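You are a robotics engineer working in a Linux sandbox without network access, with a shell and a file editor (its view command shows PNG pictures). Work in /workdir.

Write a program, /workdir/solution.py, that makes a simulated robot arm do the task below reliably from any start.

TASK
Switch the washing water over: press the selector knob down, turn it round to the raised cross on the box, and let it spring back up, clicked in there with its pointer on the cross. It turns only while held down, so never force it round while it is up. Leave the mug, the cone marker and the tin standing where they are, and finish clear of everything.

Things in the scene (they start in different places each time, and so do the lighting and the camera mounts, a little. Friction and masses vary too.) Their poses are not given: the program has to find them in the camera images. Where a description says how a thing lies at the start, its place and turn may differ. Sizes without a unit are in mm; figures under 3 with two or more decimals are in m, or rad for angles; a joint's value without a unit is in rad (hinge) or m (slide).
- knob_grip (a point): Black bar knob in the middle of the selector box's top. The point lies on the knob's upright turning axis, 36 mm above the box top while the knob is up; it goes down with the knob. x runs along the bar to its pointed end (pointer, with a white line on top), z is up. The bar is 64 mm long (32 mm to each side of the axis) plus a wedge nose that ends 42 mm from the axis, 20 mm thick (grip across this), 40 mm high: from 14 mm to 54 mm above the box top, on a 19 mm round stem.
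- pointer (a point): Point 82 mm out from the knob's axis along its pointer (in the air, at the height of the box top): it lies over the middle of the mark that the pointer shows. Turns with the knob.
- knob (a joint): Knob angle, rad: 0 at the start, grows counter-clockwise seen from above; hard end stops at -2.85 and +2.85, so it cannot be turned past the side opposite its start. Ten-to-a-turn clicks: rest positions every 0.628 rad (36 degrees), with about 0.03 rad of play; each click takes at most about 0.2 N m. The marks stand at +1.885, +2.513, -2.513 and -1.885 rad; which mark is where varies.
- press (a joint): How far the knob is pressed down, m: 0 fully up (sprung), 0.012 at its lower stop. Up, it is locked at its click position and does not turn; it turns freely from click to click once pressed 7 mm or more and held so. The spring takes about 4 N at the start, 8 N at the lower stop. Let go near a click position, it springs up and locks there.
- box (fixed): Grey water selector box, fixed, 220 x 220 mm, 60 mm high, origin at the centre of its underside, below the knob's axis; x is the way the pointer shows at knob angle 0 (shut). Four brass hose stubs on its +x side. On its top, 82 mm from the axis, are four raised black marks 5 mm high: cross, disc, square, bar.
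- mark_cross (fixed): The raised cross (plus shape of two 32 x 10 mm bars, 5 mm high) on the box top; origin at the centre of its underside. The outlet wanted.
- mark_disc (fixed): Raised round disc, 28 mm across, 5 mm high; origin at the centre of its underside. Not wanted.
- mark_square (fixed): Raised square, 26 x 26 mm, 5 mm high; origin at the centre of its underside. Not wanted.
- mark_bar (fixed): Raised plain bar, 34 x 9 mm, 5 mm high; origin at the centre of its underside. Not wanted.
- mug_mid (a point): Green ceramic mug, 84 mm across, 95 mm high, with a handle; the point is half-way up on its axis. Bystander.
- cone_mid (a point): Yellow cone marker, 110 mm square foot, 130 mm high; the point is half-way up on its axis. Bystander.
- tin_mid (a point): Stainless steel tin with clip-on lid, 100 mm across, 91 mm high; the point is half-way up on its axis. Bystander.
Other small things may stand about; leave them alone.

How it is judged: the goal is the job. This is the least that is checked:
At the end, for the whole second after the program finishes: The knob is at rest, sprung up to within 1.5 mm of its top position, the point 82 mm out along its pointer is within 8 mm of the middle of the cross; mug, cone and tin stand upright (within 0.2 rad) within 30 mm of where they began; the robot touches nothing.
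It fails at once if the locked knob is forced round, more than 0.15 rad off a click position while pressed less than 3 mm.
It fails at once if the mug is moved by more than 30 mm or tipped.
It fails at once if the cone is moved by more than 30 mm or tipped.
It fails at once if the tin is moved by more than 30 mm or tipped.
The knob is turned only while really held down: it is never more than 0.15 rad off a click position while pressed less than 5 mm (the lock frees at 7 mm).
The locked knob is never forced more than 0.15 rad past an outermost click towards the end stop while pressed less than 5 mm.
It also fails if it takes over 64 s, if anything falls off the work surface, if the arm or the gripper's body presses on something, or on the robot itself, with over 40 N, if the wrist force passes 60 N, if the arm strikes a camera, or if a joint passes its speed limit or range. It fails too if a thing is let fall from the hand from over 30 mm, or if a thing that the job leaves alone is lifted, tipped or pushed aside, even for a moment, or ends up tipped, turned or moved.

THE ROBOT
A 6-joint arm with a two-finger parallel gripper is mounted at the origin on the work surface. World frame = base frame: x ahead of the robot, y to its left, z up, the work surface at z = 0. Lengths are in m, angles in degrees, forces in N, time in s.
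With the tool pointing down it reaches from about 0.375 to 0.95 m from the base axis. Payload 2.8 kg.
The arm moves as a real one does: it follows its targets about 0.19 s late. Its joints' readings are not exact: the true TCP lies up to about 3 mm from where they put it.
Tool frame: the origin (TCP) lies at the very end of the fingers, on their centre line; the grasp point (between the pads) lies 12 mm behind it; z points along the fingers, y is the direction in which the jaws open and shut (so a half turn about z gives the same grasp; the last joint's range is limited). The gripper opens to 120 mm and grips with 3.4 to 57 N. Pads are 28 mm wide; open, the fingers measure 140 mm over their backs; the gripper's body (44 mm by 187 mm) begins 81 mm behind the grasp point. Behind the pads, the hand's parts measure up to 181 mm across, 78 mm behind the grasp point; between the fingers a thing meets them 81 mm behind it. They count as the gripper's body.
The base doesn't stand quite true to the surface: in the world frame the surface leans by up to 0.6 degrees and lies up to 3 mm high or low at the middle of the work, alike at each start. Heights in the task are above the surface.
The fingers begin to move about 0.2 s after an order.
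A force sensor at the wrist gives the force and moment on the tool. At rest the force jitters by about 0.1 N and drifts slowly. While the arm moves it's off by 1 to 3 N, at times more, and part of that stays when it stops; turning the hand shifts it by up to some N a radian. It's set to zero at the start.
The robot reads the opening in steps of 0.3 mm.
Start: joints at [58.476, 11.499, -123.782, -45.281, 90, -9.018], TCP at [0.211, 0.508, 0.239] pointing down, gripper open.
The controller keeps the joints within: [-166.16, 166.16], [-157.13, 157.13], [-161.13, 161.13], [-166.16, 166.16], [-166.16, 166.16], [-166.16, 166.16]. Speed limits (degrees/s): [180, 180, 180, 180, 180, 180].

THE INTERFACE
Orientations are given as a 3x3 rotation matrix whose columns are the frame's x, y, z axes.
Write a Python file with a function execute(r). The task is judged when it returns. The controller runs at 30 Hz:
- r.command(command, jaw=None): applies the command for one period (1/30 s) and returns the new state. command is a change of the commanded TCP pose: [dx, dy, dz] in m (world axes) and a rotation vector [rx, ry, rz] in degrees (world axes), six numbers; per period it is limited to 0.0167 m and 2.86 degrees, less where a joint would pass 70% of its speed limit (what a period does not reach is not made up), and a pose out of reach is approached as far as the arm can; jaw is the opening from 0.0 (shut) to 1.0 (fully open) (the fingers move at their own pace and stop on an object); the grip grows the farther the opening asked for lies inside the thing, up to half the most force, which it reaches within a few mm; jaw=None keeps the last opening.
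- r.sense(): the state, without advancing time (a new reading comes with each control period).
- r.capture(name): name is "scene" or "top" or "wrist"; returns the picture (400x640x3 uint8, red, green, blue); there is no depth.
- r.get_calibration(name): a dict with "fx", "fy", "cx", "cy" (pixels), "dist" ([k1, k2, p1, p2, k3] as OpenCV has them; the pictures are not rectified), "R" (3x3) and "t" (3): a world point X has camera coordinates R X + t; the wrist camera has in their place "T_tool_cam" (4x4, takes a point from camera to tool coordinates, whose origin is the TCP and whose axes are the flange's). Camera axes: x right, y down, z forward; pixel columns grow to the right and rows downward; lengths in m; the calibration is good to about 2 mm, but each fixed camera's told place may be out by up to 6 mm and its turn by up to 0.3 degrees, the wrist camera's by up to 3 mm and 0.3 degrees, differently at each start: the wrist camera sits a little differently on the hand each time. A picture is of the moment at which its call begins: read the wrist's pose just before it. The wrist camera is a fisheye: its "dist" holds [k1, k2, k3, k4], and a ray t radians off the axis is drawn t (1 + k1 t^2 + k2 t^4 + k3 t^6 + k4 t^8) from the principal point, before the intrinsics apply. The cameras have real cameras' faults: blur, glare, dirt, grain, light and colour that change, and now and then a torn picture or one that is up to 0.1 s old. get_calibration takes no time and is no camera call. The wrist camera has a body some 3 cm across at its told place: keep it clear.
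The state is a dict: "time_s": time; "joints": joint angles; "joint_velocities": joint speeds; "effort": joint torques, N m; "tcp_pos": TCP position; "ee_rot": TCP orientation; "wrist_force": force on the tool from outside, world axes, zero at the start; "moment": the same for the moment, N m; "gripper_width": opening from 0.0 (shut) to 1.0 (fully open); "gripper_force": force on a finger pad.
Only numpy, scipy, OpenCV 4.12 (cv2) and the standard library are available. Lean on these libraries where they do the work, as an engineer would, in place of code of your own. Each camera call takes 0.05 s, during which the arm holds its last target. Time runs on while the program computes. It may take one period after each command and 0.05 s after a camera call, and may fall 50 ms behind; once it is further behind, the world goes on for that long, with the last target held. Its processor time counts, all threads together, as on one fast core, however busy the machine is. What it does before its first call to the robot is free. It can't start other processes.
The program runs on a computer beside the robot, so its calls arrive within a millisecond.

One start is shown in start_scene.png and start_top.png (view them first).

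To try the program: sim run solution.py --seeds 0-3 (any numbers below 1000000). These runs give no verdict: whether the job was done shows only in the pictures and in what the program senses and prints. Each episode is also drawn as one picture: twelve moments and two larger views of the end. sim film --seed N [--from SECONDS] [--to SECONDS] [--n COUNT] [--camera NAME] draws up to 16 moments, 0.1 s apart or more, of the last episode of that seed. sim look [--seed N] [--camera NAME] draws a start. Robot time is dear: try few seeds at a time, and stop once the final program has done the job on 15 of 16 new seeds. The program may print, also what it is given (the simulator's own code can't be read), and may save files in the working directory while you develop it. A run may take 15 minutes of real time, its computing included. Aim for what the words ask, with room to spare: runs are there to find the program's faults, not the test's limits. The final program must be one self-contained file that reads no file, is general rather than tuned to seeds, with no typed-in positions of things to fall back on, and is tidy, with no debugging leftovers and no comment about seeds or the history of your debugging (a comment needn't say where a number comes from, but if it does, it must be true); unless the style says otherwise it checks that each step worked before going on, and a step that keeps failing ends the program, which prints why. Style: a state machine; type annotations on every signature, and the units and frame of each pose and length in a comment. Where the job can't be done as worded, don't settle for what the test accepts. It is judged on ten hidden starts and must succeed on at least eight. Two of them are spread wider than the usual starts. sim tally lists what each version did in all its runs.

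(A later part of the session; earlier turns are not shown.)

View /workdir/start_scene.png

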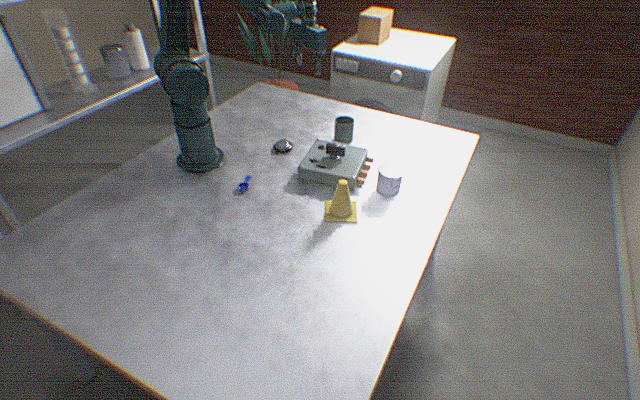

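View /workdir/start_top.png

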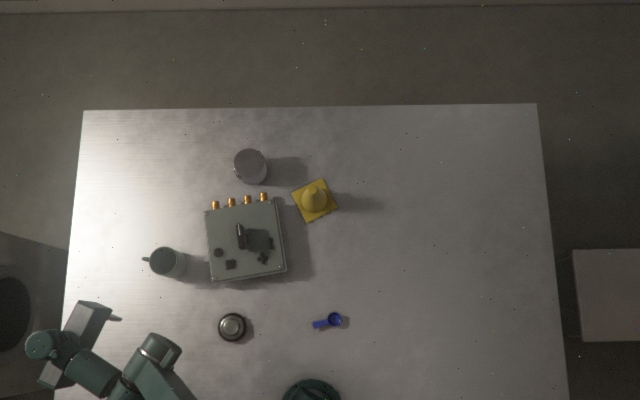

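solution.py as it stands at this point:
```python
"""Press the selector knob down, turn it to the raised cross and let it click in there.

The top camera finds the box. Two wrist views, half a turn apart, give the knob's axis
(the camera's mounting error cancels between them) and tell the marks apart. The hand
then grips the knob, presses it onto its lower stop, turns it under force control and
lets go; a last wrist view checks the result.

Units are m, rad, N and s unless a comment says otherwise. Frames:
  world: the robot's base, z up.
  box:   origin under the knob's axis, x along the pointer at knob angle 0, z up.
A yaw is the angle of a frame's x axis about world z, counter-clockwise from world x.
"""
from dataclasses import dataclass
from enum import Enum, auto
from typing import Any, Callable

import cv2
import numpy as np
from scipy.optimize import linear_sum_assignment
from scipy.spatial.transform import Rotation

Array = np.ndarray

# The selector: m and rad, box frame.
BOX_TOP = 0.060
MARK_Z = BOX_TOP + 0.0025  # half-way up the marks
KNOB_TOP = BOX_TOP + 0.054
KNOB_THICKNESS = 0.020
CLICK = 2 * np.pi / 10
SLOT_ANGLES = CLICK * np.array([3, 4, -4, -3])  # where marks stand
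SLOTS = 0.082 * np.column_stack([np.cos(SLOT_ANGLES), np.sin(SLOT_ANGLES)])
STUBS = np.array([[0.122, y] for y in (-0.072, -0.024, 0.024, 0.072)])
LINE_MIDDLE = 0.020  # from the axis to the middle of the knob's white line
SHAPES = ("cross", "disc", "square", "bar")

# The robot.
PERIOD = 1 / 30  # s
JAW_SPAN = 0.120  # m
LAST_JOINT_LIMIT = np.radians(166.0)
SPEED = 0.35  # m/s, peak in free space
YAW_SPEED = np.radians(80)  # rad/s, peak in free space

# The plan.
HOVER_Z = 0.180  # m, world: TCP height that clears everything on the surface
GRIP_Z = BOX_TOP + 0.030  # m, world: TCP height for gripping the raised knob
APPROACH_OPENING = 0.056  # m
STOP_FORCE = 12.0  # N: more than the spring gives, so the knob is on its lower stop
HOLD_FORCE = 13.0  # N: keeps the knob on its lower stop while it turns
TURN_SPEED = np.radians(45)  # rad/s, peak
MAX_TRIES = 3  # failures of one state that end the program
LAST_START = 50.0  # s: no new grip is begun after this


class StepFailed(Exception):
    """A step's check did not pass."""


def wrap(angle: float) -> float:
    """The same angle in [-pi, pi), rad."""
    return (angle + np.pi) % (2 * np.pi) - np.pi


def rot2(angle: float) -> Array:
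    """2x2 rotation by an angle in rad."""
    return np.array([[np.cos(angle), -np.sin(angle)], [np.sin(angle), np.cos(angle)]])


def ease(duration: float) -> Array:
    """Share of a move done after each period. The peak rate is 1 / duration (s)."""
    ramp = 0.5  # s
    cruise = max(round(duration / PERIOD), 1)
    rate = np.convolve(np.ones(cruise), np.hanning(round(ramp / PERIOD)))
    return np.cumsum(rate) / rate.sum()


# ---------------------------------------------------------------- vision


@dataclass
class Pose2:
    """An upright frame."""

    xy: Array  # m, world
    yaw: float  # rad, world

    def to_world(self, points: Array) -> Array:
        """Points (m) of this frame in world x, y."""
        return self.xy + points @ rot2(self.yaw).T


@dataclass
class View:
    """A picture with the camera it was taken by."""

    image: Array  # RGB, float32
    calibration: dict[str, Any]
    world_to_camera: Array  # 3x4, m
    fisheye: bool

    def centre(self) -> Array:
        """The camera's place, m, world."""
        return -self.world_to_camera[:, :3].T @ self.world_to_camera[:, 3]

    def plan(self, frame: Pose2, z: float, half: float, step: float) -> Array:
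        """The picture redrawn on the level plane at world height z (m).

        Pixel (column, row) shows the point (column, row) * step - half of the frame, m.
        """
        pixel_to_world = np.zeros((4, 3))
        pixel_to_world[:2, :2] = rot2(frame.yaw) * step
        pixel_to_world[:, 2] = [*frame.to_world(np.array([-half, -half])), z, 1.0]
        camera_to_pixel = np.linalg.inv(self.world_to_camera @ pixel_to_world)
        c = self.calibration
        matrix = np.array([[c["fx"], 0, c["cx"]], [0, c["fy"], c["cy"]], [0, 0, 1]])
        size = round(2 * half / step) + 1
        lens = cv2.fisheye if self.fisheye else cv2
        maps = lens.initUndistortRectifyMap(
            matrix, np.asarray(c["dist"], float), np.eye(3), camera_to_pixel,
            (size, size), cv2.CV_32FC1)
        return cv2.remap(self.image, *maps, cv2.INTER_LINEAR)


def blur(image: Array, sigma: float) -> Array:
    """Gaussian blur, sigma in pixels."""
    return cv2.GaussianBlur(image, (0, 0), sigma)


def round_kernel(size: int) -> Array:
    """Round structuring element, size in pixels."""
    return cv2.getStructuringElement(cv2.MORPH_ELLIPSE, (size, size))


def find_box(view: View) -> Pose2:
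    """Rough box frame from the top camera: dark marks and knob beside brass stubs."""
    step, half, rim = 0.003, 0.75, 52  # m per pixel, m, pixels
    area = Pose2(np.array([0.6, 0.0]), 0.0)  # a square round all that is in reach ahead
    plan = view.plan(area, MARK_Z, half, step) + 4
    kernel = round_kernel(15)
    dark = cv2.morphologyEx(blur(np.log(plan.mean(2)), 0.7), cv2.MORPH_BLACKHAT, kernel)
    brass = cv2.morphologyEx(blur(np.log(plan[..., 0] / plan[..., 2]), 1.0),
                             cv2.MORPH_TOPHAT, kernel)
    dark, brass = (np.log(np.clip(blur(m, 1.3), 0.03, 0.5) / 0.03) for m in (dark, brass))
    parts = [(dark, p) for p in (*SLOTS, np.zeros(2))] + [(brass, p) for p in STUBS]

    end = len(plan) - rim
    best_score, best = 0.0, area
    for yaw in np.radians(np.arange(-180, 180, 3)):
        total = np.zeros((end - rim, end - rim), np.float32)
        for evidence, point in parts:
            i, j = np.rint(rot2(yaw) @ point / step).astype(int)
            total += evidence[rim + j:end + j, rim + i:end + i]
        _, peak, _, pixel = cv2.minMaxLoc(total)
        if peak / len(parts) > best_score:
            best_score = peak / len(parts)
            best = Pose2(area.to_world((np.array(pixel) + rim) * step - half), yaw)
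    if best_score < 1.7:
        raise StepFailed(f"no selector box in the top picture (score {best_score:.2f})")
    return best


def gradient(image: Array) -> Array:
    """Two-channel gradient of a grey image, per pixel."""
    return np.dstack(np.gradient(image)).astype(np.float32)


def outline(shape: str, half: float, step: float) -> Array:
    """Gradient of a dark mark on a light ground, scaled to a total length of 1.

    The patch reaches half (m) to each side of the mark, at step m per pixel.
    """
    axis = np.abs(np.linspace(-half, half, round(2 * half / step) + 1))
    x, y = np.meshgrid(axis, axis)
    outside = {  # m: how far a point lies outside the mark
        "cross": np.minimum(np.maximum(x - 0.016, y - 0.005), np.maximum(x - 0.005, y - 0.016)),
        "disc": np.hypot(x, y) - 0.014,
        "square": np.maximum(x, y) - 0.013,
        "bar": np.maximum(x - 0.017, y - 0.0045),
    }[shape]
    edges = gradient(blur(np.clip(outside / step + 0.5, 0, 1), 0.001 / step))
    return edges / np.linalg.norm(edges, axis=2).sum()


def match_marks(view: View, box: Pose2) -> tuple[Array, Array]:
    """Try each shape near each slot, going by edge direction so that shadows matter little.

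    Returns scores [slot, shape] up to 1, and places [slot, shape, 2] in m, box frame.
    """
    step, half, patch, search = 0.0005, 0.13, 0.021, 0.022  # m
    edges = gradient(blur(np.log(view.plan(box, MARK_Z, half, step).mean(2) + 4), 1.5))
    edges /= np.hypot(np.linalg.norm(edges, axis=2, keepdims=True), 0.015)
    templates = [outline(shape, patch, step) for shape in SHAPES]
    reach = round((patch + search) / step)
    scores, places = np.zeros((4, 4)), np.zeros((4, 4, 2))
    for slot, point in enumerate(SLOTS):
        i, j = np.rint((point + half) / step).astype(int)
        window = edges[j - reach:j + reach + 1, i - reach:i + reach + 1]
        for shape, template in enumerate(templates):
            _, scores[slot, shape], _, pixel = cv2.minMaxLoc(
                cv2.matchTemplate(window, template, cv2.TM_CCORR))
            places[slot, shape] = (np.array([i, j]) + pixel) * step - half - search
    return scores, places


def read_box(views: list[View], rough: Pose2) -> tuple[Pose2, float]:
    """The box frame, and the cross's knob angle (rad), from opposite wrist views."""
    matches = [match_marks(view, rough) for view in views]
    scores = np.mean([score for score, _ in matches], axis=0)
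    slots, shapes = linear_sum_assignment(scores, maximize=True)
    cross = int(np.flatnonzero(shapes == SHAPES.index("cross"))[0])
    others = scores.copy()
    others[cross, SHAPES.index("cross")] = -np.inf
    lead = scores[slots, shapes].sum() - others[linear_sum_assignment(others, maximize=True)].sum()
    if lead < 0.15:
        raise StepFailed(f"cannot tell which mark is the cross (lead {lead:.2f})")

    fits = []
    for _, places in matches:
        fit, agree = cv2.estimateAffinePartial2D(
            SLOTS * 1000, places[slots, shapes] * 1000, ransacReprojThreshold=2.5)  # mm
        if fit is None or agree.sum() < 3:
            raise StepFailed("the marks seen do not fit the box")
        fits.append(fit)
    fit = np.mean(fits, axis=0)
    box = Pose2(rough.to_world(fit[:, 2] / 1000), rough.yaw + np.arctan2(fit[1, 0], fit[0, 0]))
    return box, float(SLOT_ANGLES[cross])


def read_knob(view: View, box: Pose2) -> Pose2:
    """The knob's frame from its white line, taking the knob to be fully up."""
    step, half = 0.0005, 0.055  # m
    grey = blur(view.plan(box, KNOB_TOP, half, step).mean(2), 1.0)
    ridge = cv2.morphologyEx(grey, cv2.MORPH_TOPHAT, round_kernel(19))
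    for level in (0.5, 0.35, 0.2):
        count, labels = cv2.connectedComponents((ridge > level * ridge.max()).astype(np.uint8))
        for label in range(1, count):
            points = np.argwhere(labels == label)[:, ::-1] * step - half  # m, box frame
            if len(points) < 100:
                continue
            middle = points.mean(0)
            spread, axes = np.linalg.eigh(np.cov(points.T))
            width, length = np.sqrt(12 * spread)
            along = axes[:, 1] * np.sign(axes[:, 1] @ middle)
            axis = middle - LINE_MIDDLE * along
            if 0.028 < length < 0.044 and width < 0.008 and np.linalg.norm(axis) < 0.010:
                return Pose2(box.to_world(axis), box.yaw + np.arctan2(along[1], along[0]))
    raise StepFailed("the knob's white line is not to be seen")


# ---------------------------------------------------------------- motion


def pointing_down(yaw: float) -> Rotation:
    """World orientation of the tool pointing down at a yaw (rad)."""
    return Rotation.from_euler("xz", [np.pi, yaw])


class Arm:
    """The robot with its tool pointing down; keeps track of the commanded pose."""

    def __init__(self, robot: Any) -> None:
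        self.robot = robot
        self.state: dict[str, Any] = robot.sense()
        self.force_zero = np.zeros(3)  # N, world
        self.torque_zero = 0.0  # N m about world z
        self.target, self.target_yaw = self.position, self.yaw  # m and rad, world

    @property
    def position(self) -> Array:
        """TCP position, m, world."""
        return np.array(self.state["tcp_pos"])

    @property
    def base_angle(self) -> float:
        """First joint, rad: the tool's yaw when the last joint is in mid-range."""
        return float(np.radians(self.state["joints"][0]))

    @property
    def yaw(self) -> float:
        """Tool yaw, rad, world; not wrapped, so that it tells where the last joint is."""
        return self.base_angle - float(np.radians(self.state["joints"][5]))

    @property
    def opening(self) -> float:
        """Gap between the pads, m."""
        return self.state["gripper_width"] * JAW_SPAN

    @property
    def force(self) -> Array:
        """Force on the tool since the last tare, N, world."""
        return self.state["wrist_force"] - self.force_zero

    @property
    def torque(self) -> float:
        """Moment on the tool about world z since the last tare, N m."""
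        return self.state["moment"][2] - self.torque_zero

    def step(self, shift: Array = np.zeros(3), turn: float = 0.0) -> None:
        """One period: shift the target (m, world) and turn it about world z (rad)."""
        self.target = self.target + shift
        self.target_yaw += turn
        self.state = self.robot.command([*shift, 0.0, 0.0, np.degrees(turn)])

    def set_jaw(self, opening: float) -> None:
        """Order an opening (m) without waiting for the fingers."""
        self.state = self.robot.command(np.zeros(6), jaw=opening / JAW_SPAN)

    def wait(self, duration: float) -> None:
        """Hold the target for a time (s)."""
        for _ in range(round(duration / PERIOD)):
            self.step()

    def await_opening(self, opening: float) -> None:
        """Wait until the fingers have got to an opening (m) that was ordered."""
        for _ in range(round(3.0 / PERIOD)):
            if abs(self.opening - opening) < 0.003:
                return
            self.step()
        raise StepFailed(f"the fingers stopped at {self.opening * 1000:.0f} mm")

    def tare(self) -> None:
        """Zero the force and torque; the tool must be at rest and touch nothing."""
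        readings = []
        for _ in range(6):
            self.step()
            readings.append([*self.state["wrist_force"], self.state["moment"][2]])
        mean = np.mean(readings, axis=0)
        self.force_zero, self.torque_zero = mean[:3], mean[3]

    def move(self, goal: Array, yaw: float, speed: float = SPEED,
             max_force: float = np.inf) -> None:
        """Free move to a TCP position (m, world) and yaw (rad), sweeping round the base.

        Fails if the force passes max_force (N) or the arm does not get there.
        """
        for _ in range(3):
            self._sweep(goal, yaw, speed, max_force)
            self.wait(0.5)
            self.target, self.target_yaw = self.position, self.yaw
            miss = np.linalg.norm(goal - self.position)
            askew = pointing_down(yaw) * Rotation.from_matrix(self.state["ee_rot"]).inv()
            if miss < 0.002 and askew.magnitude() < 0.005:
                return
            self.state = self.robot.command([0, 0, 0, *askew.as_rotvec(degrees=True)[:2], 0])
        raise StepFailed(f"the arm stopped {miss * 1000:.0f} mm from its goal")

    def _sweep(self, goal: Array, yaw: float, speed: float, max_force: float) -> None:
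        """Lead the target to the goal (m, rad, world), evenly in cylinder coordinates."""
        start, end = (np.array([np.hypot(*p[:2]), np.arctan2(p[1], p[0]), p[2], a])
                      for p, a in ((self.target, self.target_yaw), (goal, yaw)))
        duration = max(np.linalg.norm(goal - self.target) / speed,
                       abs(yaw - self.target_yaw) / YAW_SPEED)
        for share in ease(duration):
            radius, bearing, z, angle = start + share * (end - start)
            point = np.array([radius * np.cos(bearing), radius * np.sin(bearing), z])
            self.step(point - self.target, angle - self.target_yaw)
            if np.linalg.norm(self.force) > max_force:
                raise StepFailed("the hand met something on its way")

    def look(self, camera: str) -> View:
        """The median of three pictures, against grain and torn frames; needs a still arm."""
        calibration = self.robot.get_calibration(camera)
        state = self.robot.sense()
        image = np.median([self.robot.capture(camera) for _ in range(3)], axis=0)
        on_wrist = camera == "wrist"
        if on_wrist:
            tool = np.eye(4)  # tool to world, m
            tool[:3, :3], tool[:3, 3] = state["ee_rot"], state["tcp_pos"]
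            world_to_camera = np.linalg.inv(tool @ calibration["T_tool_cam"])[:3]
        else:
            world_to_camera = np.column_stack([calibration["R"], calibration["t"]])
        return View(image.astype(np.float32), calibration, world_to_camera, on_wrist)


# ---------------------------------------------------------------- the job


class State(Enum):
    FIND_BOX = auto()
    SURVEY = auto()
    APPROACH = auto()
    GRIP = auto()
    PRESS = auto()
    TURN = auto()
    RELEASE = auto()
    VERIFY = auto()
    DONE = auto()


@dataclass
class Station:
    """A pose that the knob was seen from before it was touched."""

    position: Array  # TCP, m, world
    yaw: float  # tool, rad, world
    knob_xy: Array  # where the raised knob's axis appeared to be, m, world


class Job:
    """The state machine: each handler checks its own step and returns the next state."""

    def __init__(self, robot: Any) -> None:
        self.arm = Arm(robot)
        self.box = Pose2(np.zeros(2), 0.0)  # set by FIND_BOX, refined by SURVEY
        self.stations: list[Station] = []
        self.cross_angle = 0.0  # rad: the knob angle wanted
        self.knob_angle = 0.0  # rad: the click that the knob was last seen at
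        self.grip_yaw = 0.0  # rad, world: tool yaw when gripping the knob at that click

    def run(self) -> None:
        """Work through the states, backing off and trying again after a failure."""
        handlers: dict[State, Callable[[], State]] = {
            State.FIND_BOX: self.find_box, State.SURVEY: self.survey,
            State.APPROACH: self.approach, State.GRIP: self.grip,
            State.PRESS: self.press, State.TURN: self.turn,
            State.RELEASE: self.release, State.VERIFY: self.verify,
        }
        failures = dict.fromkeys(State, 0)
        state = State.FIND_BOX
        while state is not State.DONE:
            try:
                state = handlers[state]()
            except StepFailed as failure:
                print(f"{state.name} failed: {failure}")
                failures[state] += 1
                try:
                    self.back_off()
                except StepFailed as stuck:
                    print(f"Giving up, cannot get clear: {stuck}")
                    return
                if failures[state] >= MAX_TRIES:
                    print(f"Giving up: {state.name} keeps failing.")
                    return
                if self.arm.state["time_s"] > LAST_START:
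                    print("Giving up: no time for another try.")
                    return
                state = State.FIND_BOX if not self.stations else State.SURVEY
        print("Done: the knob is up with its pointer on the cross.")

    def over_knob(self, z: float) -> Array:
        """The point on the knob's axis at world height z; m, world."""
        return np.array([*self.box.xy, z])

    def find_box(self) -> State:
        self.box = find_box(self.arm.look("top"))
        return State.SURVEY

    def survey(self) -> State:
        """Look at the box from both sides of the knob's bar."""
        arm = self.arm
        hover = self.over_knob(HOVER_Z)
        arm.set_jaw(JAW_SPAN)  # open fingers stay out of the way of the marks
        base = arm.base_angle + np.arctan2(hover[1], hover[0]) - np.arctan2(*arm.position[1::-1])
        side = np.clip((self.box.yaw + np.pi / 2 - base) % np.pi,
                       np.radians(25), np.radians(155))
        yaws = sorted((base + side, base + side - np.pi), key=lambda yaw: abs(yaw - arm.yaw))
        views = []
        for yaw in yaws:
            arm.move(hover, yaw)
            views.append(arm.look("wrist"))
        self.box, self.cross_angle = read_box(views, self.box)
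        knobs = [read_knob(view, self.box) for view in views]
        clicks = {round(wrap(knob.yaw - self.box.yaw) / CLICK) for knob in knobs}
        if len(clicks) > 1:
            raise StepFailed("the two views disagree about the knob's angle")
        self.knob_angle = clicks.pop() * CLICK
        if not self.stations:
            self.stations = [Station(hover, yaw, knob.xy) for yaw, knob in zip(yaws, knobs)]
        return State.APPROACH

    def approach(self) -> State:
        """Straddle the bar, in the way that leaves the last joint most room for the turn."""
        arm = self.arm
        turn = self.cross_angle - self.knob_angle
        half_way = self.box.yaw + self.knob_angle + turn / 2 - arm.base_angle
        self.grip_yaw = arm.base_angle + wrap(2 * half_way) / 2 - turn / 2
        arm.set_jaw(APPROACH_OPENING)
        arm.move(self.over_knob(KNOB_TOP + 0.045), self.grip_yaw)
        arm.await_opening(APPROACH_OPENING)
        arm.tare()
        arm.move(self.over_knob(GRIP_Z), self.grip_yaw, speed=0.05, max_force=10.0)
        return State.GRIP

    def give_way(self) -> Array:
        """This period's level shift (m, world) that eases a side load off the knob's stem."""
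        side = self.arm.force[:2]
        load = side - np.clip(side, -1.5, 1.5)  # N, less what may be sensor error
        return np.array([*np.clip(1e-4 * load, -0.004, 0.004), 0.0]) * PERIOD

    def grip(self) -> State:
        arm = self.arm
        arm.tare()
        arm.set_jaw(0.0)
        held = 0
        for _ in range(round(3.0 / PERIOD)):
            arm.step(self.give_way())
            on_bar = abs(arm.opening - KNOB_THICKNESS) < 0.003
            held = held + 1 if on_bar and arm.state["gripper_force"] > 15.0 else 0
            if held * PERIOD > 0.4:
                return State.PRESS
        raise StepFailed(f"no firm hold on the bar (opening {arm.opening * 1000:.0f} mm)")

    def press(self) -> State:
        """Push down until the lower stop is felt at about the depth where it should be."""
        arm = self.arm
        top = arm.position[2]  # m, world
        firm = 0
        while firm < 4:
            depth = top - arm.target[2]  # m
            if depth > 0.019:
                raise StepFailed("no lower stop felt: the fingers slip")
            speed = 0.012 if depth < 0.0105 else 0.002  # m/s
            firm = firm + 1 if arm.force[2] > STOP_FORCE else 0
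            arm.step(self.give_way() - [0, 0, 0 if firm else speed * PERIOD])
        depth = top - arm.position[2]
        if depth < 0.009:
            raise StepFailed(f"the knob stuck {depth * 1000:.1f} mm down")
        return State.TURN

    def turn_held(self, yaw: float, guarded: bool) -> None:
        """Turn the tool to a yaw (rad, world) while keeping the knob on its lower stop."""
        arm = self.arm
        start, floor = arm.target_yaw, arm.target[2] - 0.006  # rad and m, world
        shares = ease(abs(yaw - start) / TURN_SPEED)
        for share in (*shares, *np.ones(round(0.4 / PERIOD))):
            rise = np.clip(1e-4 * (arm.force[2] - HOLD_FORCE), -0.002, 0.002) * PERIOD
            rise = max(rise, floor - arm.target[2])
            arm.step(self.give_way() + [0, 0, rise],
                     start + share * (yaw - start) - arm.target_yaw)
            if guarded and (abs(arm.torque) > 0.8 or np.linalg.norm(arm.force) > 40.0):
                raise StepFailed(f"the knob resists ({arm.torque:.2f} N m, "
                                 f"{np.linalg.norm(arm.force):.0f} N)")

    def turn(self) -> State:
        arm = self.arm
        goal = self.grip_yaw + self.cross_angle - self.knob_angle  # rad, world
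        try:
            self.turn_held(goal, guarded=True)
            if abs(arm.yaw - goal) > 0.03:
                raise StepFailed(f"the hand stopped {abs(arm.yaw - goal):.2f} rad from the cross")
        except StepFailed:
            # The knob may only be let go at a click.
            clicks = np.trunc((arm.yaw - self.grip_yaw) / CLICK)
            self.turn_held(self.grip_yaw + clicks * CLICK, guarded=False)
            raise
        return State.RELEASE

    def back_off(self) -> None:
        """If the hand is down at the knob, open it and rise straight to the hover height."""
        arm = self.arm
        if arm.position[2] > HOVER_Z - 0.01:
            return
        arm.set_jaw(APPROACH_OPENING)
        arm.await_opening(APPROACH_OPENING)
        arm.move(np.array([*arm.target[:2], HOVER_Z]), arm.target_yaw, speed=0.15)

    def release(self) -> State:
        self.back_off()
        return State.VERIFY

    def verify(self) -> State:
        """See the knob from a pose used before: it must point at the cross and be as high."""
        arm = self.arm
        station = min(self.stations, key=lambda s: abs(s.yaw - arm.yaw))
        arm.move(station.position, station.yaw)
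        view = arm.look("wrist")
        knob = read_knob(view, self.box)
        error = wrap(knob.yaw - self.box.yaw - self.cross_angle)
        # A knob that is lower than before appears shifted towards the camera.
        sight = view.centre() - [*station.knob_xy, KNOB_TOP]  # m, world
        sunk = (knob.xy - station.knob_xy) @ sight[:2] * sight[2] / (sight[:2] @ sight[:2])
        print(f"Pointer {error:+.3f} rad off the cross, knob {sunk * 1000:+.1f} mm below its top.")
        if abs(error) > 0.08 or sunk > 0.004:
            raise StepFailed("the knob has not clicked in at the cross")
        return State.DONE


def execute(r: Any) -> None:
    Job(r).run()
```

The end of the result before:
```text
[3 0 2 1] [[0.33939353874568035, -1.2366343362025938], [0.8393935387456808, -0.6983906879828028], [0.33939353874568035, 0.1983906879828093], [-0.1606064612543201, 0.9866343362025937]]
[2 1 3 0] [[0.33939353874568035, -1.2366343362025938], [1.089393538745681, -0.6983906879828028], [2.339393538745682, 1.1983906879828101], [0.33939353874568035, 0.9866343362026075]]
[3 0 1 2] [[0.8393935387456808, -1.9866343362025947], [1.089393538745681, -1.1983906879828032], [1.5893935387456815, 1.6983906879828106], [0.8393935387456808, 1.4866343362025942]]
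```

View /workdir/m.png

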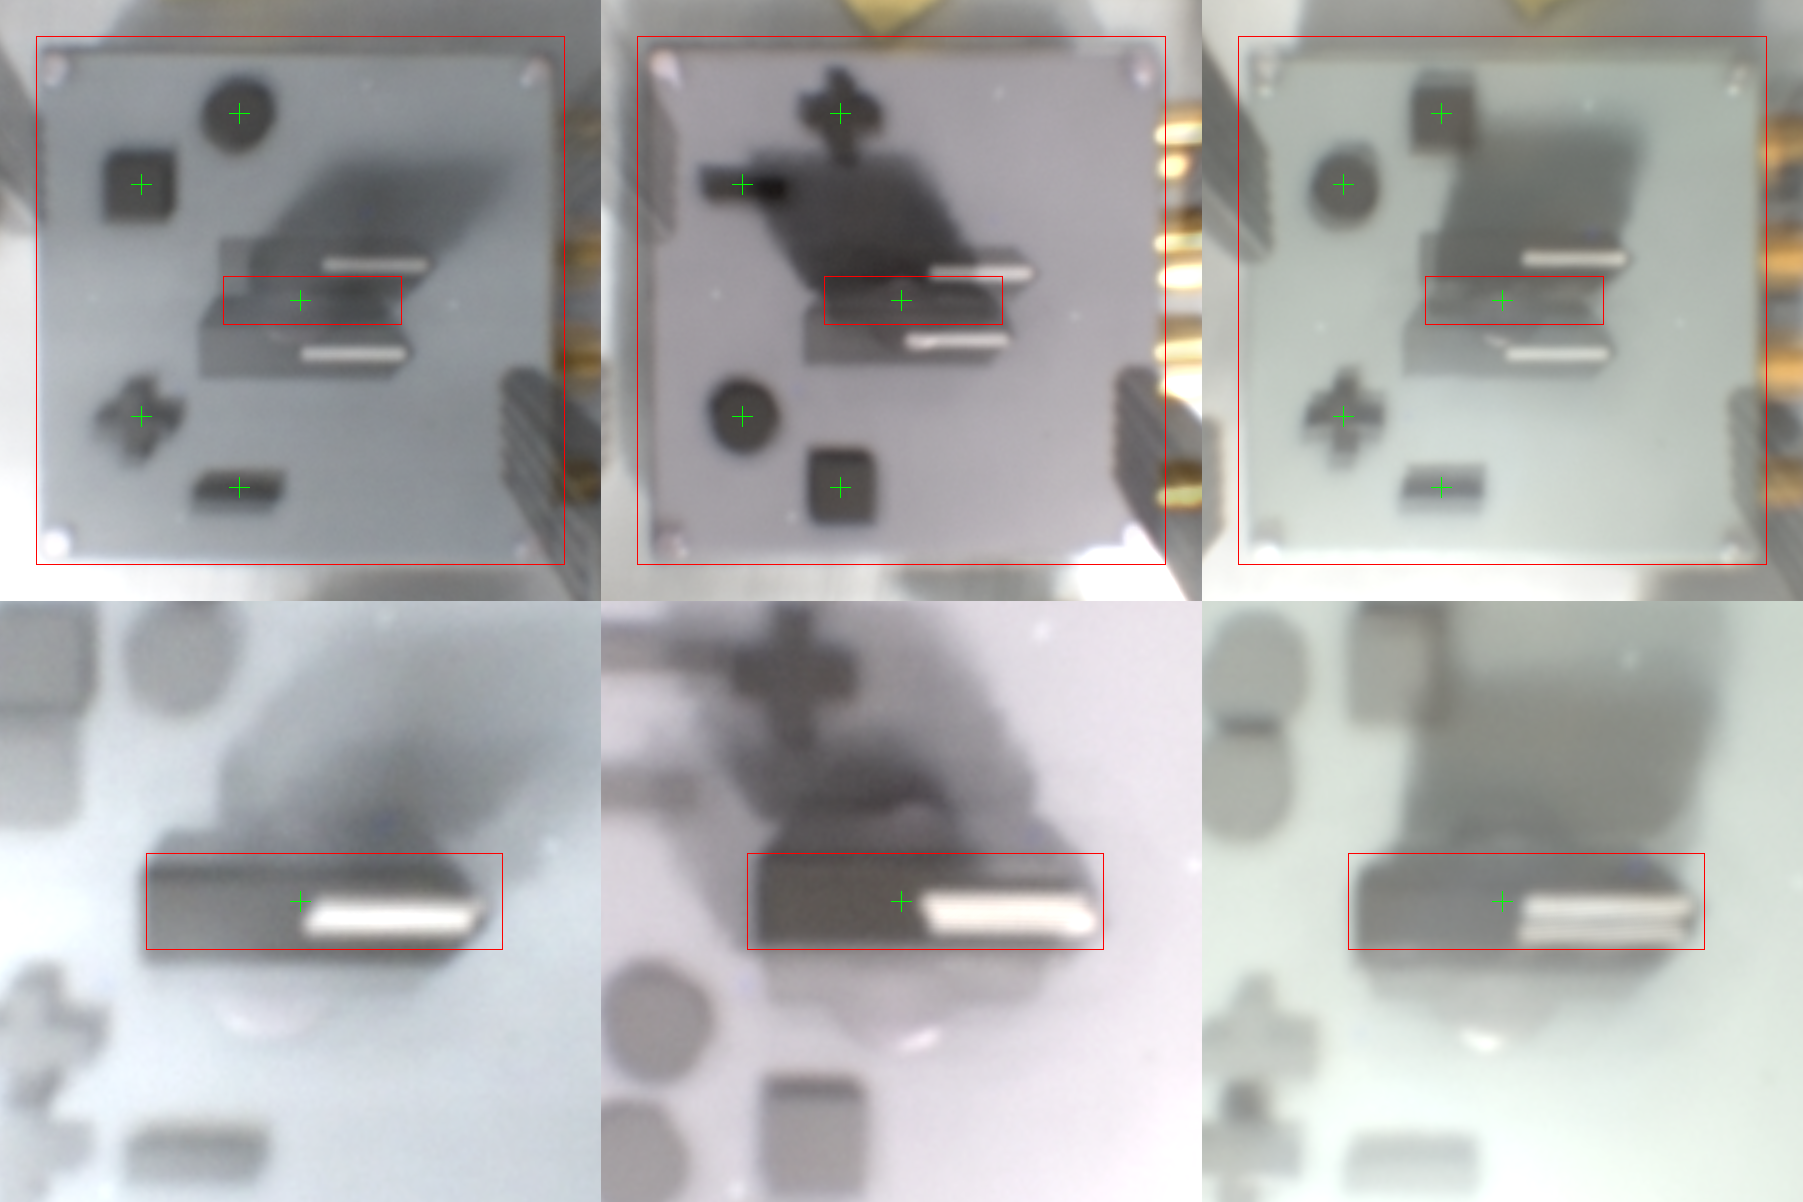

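```bash
cd /workdir; python3 - <<'E'
s=open('solution.py').read()
s=s.replace("LINE_MIDDLE = 0.020","LINE_MIDDLE = 0.021").replace("BOX_TOP + 0.030","BOX_TOP + 0.026")
s=s.replace("""        self.knob_angle = clicks.pop() * CLICK
""","""        self.knob_angle = clicks.pop() * CLICK
        # The marks' shadows shift their outlines, so the white line gives the better axis.
        self.box.xy = np.mean([knob.xy for knob in knobs], axis=0)
""")
open('solution.py','w').write(s)
E
cat > tail.py <<'E'

# ---- development wrapper
import pickle, time
def execute(r):
    LOG=[];VIEWS=[];cur=['']
    class W:
        def __getattr__(s,n): return getattr(r,n)
        def command(s,c,jaw=None):
            st=r.command(c,jaw=jaw);LOG.append((cur[0],st,job.arm.target.copy(),job.arm.target_yaw,job.arm.force_zero,job.arm.torque_zero));return st
    job=Job(W())
    for n in 'find_box survey approach grip press turn release verify'.split():
        def mk(n,f):
            def g():
                cur[0]=n;return f()
            return g
        setattr(job,n,mk(n,getattr(job,n)))
    lk=job.arm.look
    def look(c):
        v=lk(c);VIEWS.append((v.image.astype(np.uint8),v.calibration,v.world_to_camera,v.fisheye));return v
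    job.arm.look=look
    #INJECT
    try: job.run()
    finally:
        name=f'/workdir/d/r_{time.time():.0f}_{job.box.xy[0]:.3f}_{job.box.xy[1]:.3f}.pkl'
        print(name,'yaw',np.degrees(job.box.yaw).round(1),'cross',round(job.cross_angle,2))
        pickle.dump((LOG,VIEWS),open(name,'wb'))
E
cat > plot.py <<'E'
import pickle,sys,numpy as np
np.set_printoptions(precision=1,suppress=True,linewidth=170)
L,V=pickle.load(open(sys.argv[1],'rb'));k=int(sys.argv[2]);p0=None
for i,(n,s,t,y,f0,m0) in enumerate(L):
    if n in('grip','press','turn','release'):
        if p0 is None:p0=s['tcp_pos']
        if i%k==0: print(n,f"{s['time_s']:.2f}",'tgt',(t-p0)*1e3,'pos',(s['tcp_pos']-p0)*1e3,f"yaw {np.degrees(y):.1f} {s['joints'][0]-s['joints'][5]:.1f} F",s['wrist_force']-f0,f"M {s['moment'][0]:.2f} {s['moment'][1]:.2f} {s['moment'][2]-m0:.2f} w {s['gripper_width']*120:.1f} g {s['gripper_force']:.0f}")
E
cat solution.py tail.py > dev.py; sim run dev.py --seeds 2; python3 plot.py $(ls d/r_*|tail -1) 3
```

```text
seed 2: ran (24.78 s, 0.05 s of it while the program computed)
  peaks (forces smoothed over 0.04 s; joint_speed as a share of its limit): {'wrist_N': 17.38, 'joint_speed': 0.45}
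  printed:
    Pointer -0.006 rad off the cross, knob -3.7 mm below its top.
    Done: the knob is up with its pointer on the cross.
    /workdir/d/r_1799215236_0.564_0.012.pkl yaw -18.0 cross 2.51
seed 2 drawn, picture: /workdir/pics/film_5_2.png
1 run
grip 12.33 tgt [-0.  0. -0.] pos [-0.  0. -0.] yaw -18.0 -18.0 F [ 0.2  0.  -0.1] M 0.00 -0.01 0.00 w 56.1 g 0
grip 12.43 tgt [-0.  0. -0.] pos [ 0.  0. -0.] yaw -18.0 -18.0 F [-0.  -0.1  0.2] M 0.01 -0.01 0.00 w 56.1 g 0
grip 12.53 tgt [-0.  0. -0.] pos [-0.   0.  -0.1] yaw -18.0 -18.0 F [-0.  -0.  -0.1] M 0.01 -0.01 -0.01 w 56.1 g 0
grip 12.63 tgt [-0.  0. -0.] pos [-0.   0.  -0.1] yaw -18.0 -18.0 F [ 0.1 -0.2 -0.1] M 0.01 -0.01 -0.01 w 56.1 g 0
grip 12.73 tgt [-0.  0. -0.] pos [-0. -0. -0.] yaw -18.0 -18.0 F [-0.1 -0.  -0.1] M 0.01 -0.01 0.00 w 46.3 g 0
grip 12.83 tgt [-0.  0. -0.] pos [-0.   0.  -0.1] yaw -18.0 -18.0 F [0.1 0.3 0.1] M 0.00 -0.00 0.00 w 20.4 g 0
grip 12.93 tgt [-0.  0. -0.] pos [-0.1 -0.2 -0.1] yaw -18.0 -18.0 F [-0.6 -0.7  0.2] M -0.16 0.10 -0.00 w 19.9 g 28
grip 13.03 tgt [-0.  0. -0.] pos [-0.1 -0.2 -0. ] yaw -18.0 -18.0 F [-0.7 -0.4  0.7] M -0.14 0.20 -0.00 w 19.9 g 28
grip 13.13 tgt [-0.  0. -0.] pos [-0.1 -0.2 -0.1] yaw -18.0 -18.0 F [-0.9 -0.3  0.7] M -0.14 0.20 -0.01 w 19.9 g 28
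grip 13.23 tgt [-0.  0. -0.] pos [-0.1 -0.2 -0.1] yaw -18.0 -18.0 F [-0.8 -0.3  0.6] M -0.13 0.20 -0.01 w 19.9 g 28
press 13.33 tgt [-0.   0.  -0.8] pos [-0.1 -0.2 -0.1] yaw -18.0 -18.0 F [-1.  -0.4  0.8] M -0.14 0.19 -0.00 w 19.9 g 28
press 13.43 tgt [-0.  0. -2.] pos [-0.1 -0.2 -0.2] yaw -18.0 -18.0 F [-3.  -0.1  3.5] M -0.10 0.69 -0.01 w 19.9 g 28
press 13.53 tgt [-0.1  0.  -3.2] pos [-0.1 -0.2 -1.1] yaw -18.0 -18.0 F [-2.1  0.1  3.8] M -0.11 0.48 -0.01 w 19.9 g 28
press 13.63 tgt [-0.1  0.  -4.4] pos [-0.1 -0.2 -2.3] yaw -18.0 -18.0 F [-1.7 -0.6  4.4] M -0.12 0.45 -0.00 w 19.9 g 28
press 13.73 tgt [-0.1  0.  -5.6] pos [-0.1 -0.3 -3.5] yaw -18.0 -18.0 F [-1.9 -0.2  4.7] M -0.12 0.46 -0.01 w 19.9 g 28
press 13.83 tgt [-0.1  0.  -6.8] pos [-0.1 -0.2 -4.6] yaw -18.0 -18.0 F [-2.2 -0.5  5.4] M -0.12 0.52 -0.01 w 19.9 g 28
press 13.93 tgt [-0.1  0.  -8. ] pos [-0.1 -0.2 -5.8] yaw -18.0 -18.0 F [-2.1 -0.3  5.6] M -0.12 0.58 -0.01 w 19.9 g 28
press 14.03 tgt [-0.1  0.  -9.2] pos [-0.1 -0.3 -6.9] yaw -18.0 -18.0 F [-2.6 -0.6  5.9] M -0.11 0.64 -0.01 w 19.9 g 28
press 14.13 tgt [ -0.1   0.  -10.4] pos [-0.1 -0.3 -8.1] yaw -18.0 -18.0 F [-2.6 -0.1  6.8] M -0.12 0.69 -0.02 w 19.9 g 28
press 14.23 tgt [ -0.1   0.  -11. ] pos [-0.1 -0.3 -9.2] yaw -18.0 -18.0 F [-3.2 -0.1  7.1] M -0.11 0.73 -0.01 w 19.9 g 28
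press 14.33 tgt [ -0.1   0.  -11.2] pos [ -0.1  -0.3 -10.2] yaw -18.0 -18.0 F [-2.9  0.2  7.3] M -0.12 0.74 -0.01 w 19.9 g 28
press 14.43 tgt [ -0.1   0.  -11.4] pos [ -0.2  -0.2 -10.6] yaw -18.0 -18.0 F [-3.2 -0.4  7.4] M -0.12 0.77 -0.01 w 19.9 g 28
press 14.53 tgt [ -0.2   0.  -11.6] pos [ -0.1  -0.3 -10.8] yaw -18.0 -18.0 F [-3.5 -0.2  7.3] M -0.12 0.80 -0.01 w 19.9 g 28
press 14.63 tgt [ -0.2   0.  -11.8] pos [ -0.1  -0.3 -11.1] yaw -18.0 -18.0 F [-3.5 -0.2  8. ] M -0.10 0.82 -0.01 w 19.9 g 28
press 14.73 tgt [ -0.2   0.  -12. ] pos [ -0.2  -0.3 -11.3] yaw -18.0 -18.0 F [-3.6 -0.2  8. ] M -0.11 0.84 -0.01 w 19.9 g 28
press 14.83 tgt [ -0.2   0.  -12.2] pos [ -0.1  -0.3 -11.4] yaw -18.0 -18.0 F [-3.6 -0.2  7.9] M -0.11 0.85 -0.02 w 19.9 g 28
press 14.93 tgt [ -0.2   0.  -12.4] pos [ -0.2  -0.3 -11.6] yaw -18.0 -18.0 F [-3.6 -0.1  7.8] M -0.12 0.87 -0.02 w 19.9 g 28
press 15.03 tgt [ -0.3   0.  -12.6] pos [ -0.1  -0.3 -11.8] yaw -18.0 -18.0 F [-3.7 -0.4  8.2] M -0.11 0.89 -0.01 w 19.9 g 28
press 15.13 tgt [ -0.3   0.  -12.8] pos [ -0.2  -0.3 -12. ] yaw -18.0 -18.0 F [-3.8 -0.2  8.4] M -0.11 0.90 -0.01 w 19.9 g 28
press 15.23 tgt [ -0.3   0.  -13. ] pos [ -0.2  -0.3 -12.2] yaw -18.0 -18.0 F [-4.3 -0.1  9.2] M -0.09 1.05 -0.03 w 19.9 g 28
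press 15.33 tgt [ -0.3   0.  -13.2] pos [ -0.1  -0.3 -12.2] yaw -18.0 -18.0 F [-5.9  0.2 11.2] M -0.07 1.37 -0.02 w 19.9 g 28
press 15.43 tgt [ -0.4   0.  -13.2] pos [ -0.1  -0.3 -12.2] yaw -18.0 -18.0 F [-7.3  0.1 13.4] M -0.04 1.74 -0.02 w 19.9 g 28
turn 15.53 tgt [ -0.4   0.  -13.2] pos [ -0.   -0.3 -12.2] yaw -18.0 -18.0 F [-8.3  0.2 14.4] M -0.01 1.96 -0.02 w 19.9 g 28
turn 15.63 tgt [ -0.5   0.  -13.2] pos [ -0.1  -0.3 -12.3] yaw -17.8 -18.0 F [-8.5  0.5 14.6] M -0.01 2.01 -0.02 w 19.9 g 28
turn 15.73 tgt [ -0.6   0.  -13.2] pos [ -0.1  -0.3 -12.2] yaw -16.4 -17.8 F [-8.3  0.4 14.9] M -0.00 2.03 -0.02 w 19.9 g 28
turn 15.83 tgt [ -0.6   0.  -13.2] pos [ -0.1  -0.3 -12.2] yaw -13.3 -17.0 F [-8.7  0.5 14.9] M 0.00 2.05 -0.06 w 19.9 g 28
turn 15.93 tgt [ -0.7   0.  -13.2] pos [ -0.1  -0.3 -12.2] yaw -9.0 -15.0 F [-7.8  0.8 15. ] M 0.00 2.10 -0.11 w 19.9 g 28
turn 16.03 tgt [ -0.8   0.  -13.1] pos [ -0.1  -0.3 -12.2] yaw -4.5 -11.7 F [-6.9 -0.9 14. ] M -0.03 1.77 -0.17 w 19.9 g 28
turn 16.13 tgt [ -0.8   0.  -13.1] pos [ -0.2  -0.3 -12.2] yaw 0.0 -7.7 F [-7.8  0.3 13. ] M -0.03 1.70 -0.19 w 19.9 g 28
turn 16.23 tgt [ -0.9   0.  -13.1] pos [ -0.2  -0.3 -12.2] yaw 4.5 -3.4 F [-5.8 -1.  13.7] M -0.06 1.65 -0.13 w 19.9 g 28
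turn 16.33 tgt [ -0.9   0.  -13.1] pos [ -0.2  -0.4 -12.2] yaw 9.0 1.1 F [-5.4 -0.3 13.6] M -0.08 1.57 -0.01 w 19.9 g 28
turn 16.43 tgt [ -1.    0.  -13.1] pos [ -0.2  -0.4 -12.2] yaw 13.5 5.7 F [-5.8 -0.7 11.9] M -0.12 1.43 0.09 w 19.9 g 28
turn 16.53 tgt [ -1.    0.  -13.1] pos [ -0.2  -0.4 -12.2] yaw 18.0 10.2 F [-5.8 -1.5 12.1] M -0.15 1.41 0.11 w 19.9 g 28
turn 16.63 tgt [ -1.1   0.  -13.2] pos [ -0.2  -0.4 -12.2] yaw 22.5 14.6 F [-6.2 -0.1 11.8] M -0.15 1.40 0.05 w 19.9 g 28
turn 16.73 tgt [ -1.1   0.  -13.2] pos [ -0.2  -0.4 -12.2] yaw 27.0 19.1 F [-6.2 -1.5 12.1] M -0.15 1.38 -0.06 w 19.9 g 28
turn 16.83 tgt [ -1.2   0.  -13.2] pos [ -0.2  -0.5 -12.2] yaw 31.5 23.5 F [-5.  -0.9 12.1] M -0.16 1.35 -0.15 w 19.9 g 28
turn 16.93 tgt [ -1.2   0.  -13.2] pos [ -0.2  -0.5 -12.2] yaw 36.0 28.0 F [-5.1 -1.8 12.2] M -0.17 1.30 -0.19 w 19.9 g 28
turn 17.03 tgt [ -1.2   0.  -13.2] pos [ -0.2  -0.5 -12.2] yaw 40.5 32.5 F [-3.  -1.5 10.7] M -0.20 1.25 -0.14 w 19.9 g 28
turn 17.13 tgt [ -1.2   0.  -13.2] pos [ -0.3  -0.6 -12.2] yaw 45.0 37.1 F [-4.3 -0.7  9.4] M -0.26 1.07 -0.01 w 19.9 g 28
turn 17.23 tgt [ -1.3   0.  -13.3] pos [ -0.2  -0.5 -12.2] yaw 49.5 41.6 F [-3.2 -0.1  9.9] M -0.26 1.07 0.10 w 19.9 g 28
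turn 17.33 tgt [ -1.3   0.  -13.3] pos [ -0.2  -0.6 -12.2] yaw 54.0 46.1 F [-3.3 -0.5 10.1] M -0.27 1.03 0.11 w 19.9 g 28
turn 17.43 tgt [ -1.3   0.  -13.3] pos [ -0.2  -0.6 -12.2] yaw 58.5 50.6 F [-3.3 -1.2  8.9] M -0.27 1.00 0.05 w 19.9 g 28
turn 17.53 tgt [ -1.3  -0.  -13.4] pos [ -0.2  -0.6 -12.2] yaw 63.0 55.1 F [-2.6 -0.6  9.9] M -0.28 0.98 -0.05 w 19.9 g 28
turn 17.63 tgt [ -1.3  -0.  -13.4] pos [ -0.2  -0.6 -12.2] yaw 67.5 59.5 F [-3.  -2.  10.2] M -0.28 0.97 -0.15 w 19.9 g 28
turn 17.73 tgt [ -1.3  -0.  -13.4] pos [ -0.2  -0.7 -12.2] yaw 72.0 64.0 F [-3.5 -1.2  8.7] M -0.12 0.99 -0.18 w 19.9 g 28
turn 17.83 tgt [ -1.4  -0.  -13.5] pos [ -0.2  -0.7 -12.2] yaw 76.5 68.5 F [-2.5  0.4  9.4] M -0.10 0.95 -0.13 w 19.9 g 28
turn 17.93 tgt [ -1.4  -0.  -13.5] pos [ -0.2  -0.7 -12.2] yaw 81.0 73.1 F [-2.9 -1.1  8.9] M -0.13 0.90 -0.02 w 19.9 g 28
turn 18.03 tgt [ -1.4  -0.  -13.6] pos [ -0.2  -0.8 -12.2] yaw 85.5 77.6 F [-2.9 -1.7  9.6] M -0.14 0.85 0.09 w 19.9 g 28
turn 18.13 tgt [ -1.4  -0.  -13.6] pos [ -0.2  -0.7 -12.2] yaw 90.0 82.1 F [-2.   0.1  8.3] M -0.15 0.81 0.13 w 19.9 g 28
turn 18.23 tgt [ -1.4  -0.  -13.6] pos [ -0.2  -0.8 -12.2] yaw 94.5 86.6 F [-1.  -0.8  8. ] M -0.16 0.80 0.06 w 19.9 g 28
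turn 18.33 tgt [ -1.4  -0.  -13.7] pos [ -0.2  -0.8 -12.2] yaw 99.0 91.0 F [-1.4 -0.6  7.9] M -0.16 0.82 -0.05 w 19.9 g 28
turn 18.43 tgt [ -1.4  -0.  -13.7] pos [ -0.1  -0.8 -12.2] yaw 103.5 95.5 F [-3.2  0.4 12.2] M -0.12 1.22 -0.15 w 19.9 g 28
turn 18.53 tgt [ -1.4  -0.  -13.7] pos [ -0.1  -0.8 -12.2] yaw 108.0 100.0 F [-3.3  0.9 10.1] M -0.12 1.21 -0.19 w 19.9 g 28
turn 18.63 tgt [ -1.4  -0.  -13.8] pos [ -0.1  -0.8 -12.2] yaw 112.5 104.5 F [-3.5  0.2 11.4] M -0.12 1.21 -0.13 w 19.9 g 28
turn 18.73 tgt [ -1.5  -0.  -13.8] pos [ -0.   -0.8 -12.2] yaw 117.0 109.1 F [-2.4  0.4 11.4] M -0.15 1.17 -0.02 w 19.9 g 28
turn 18.83 tgt [ -1.5  -0.  -13.8] pos [  0.   -0.8 -12.2] yaw 121.3 113.6 F [-2.1  0.1 10.8] M -0.15 1.14 0.09 w 19.9 g 28
turn 18.93 tgt [ -1.5  -0.  -13.8] pos [  0.   -0.8 -12.2] yaw 124.5 118.0 F [-3.1  0.4 11.2] M -0.16 1.11 0.12 w 19.9 g 28
turn 19.03 tgt [ -1.5  -0.  -13.8] pos [  0.   -0.8 -12.2] yaw 125.8 121.7 F [-3.5  0.1 10.5] M -0.15 1.10 0.09 w 19.9 g 28
turn 19.13 tgt [ -1.5  -0.  -13.9] pos [  0.   -0.8 -12.3] yaw 126.0 124.1 F [-2.7 -0.5 11.3] M -0.15 1.11 0.04 w 19.9 g 28
turn 19.23 tgt [ -1.5  -0.  -13.9] pos [  0.1  -0.8 -12.2] yaw 126.0 125.3 F [-3.2 -0.4 11.6] M -0.15 1.13 0.01 w 19.9 g 28
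turn 19.33 tgt [ -1.5  -0.  -13.9] pos [  0.   -0.8 -12.3] yaw 126.0 125.8 F [-3.3 -0.  11.6] M -0.15 1.17 -0.00 w 19.9 g 28
turn 19.43 tgt [ -1.6  -0.  -13.9] pos [  0.1  -0.8 -12.2] yaw 126.0 125.9 F [-3.5  0.1 11.6] M -0.14 1.18 -0.02 w 19.9 g 28
turn 19.53 tgt [ -1.6  -0.  -13.9] pos [  0.   -0.8 -12.3] yaw 126.0 126.0 F [-3.3  0.  11.7] M -0.14 1.21 -0.02 w 19.9 g 28
release 19.63 tgt [ -1.6  -0.  -13.9] pos [  0.1  -0.8 -12.2] yaw 126.0 126.0 F [-3.4 -0.1 11.9] M -0.13 1.23 -0.01 w 19.9 g 28
release 19.73 tgt [ -1.6  -0.  -13.9] pos [  0.1  -0.8 -12.2] yaw 126.0 126.0 F [-3.6 -0.1 11.9] M -0.13 1.24 -0.01 w 19.9 g 28
release 19.83 tgt [ -1.6  -0.  -13.9] pos [ -1.3   0.2 -14. ] yaw 126.0 126.0 F [-0.3  0.4 -0.8] M 0.09 0.04 0.00 w 29.6 g 0
release 19.93 tgt [ -1.6  -0.  -13.9] pos [ -1.6   0.1 -14.1] yaw 126.0 126.0 F [ 0.2  0.4 -0.2] M 0.01 -0.02 0.01 w 50.9 g 0
release 20.03 tgt [ -1.6  -0.  -13.9] pos [ -1.8   0.1 -14.4] yaw 126.0 126.0 F [-0.1  0.3 -0. ] M 0.00 0.02 -0.00 w 55.3 g 0
release 20.13 tgt [ -1.6  -0.  -12.4] pos [ -1.7   0.1 -14.3] yaw 126.0 126.0 F [ 0.1  0.3 -0.3] M -0.01 0.00 -0.00 w 55.8 g 0
release 20.23 tgt [-1.6 -0.  -6.1] pos [ -1.6   0.1 -14.2] yaw 126.0 126.0 F [ 0.5  0.7 -0.2] M -0.01 -0.00 -0.01 w 56.1 g 0
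release 20.33 tgt [-1.6 -0.   5.9] pos [ -3.2   0.2 -13.4] yaw 126.0 126.0 F [ 0.1 -0.5 -1.5] M -0.00 0.02 -0.01 w 56.1 g 0
release 20.43 tgt [-1.6 -0.  20.4] pos [-2.8  0.2 -4.2] yaw 126.0 126.0 F [-0.3  0.4 -0.8] M -0.01 -0.01 -0.01 w 56.1 g 0
release 20.53 tgt [-1.6 -0.  35.1] pos [-2.1  0.2  9.2] yaw 126.0 126.0 F [ 0.4  0.7 -1.2] M 0.01 -0.02 -0.01 w 56.1 g 0
release 20.63 tgt [-1.6 -0.  49.8] pos [-2.9  0.3 22.7] yaw 126.0 126.0 F [ 0.2  2.5 -0.4] M 0.01 -0.01 0.00 w 56.1 g 0
release 20.73 tgt [-1.6 -0.  64.5] pos [-4.7  0.5 36.1] yaw 126.0 126.0 F [ 0.7  1.3 -0. ] M 0.01 -0.02 -0.01 w 56.1 g 0
release 20.83 tgt [-1.6 -0.  78.6] pos [-6.5  0.8 49.4] yaw 126.0 126.0 F [-1.1  0.7 -0.5] M 0.01 0.01 -0.01 w 56.1 g 0
release 20.93 tgt [-1.6 -0.  88.9] pos [-6.   0.7 64.1] yaw 126.0 126.0 F [ 0.9 -0.2  0.7] M 0.00 -0.01 0.00 w 56.1 g 0
release 21.03 tgt [-1.6 -0.  93.3] pos [-5.7  0.7 76.8] yaw 126.0 126.0 F [0.2 1.7 1.4] M -0.00 -0.01 0.00 w 56.1 g 0
release 21.13 tgt [-1.6 -0.  93.9] pos [-5.2  0.6 85.4] yaw 126.0 126.0 F [-0.4 -0.4 -0. ] M 0.00 0.00 0.00 w 56.1 g 0
release 21.23 tgt [-1.6 -0.  93.9] pos [-3.8  0.4 90.1] yaw 126.0 126.0 F [-0.5  1.4 -0.1] M 0.00 -0.02 0.00 w 56.1 g 0
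release 21.33 tgt [-1.6 -0.  93.9] pos [-3.3  0.3 91.6] yaw 126.0 126.0 F [-0.1  0.7  0.3] M -0.00 -0.01 -0.01 w 56.1 g 0
release 21.43 tgt [-1.6 -0.  93.9] pos [-2.8  0.3 92.3] yaw 126.0 126.0 F [ 0.2  0.2 -0.3] M 0.00 -0.01 -0.01 w 56.1 g 0
release 21.53 tgt [-1.6 -0.  93.9] pos [-2.4  0.2 92.9] yaw 126.0 126.0 F [ 0.2  0.3 -0.2] M 0.00 -0.01 -0.00 w 56.1 g 0
release 21.63 tgt [-1.6 -0.  93.9] pos [-2.1  0.2 93.2] yaw 126.0 126.0 F [-0.1  0.5 -0.3] M 0.00 -0.00 0.00 w 56.1 g 0
```

View /workdir/pics/film_5_2.png

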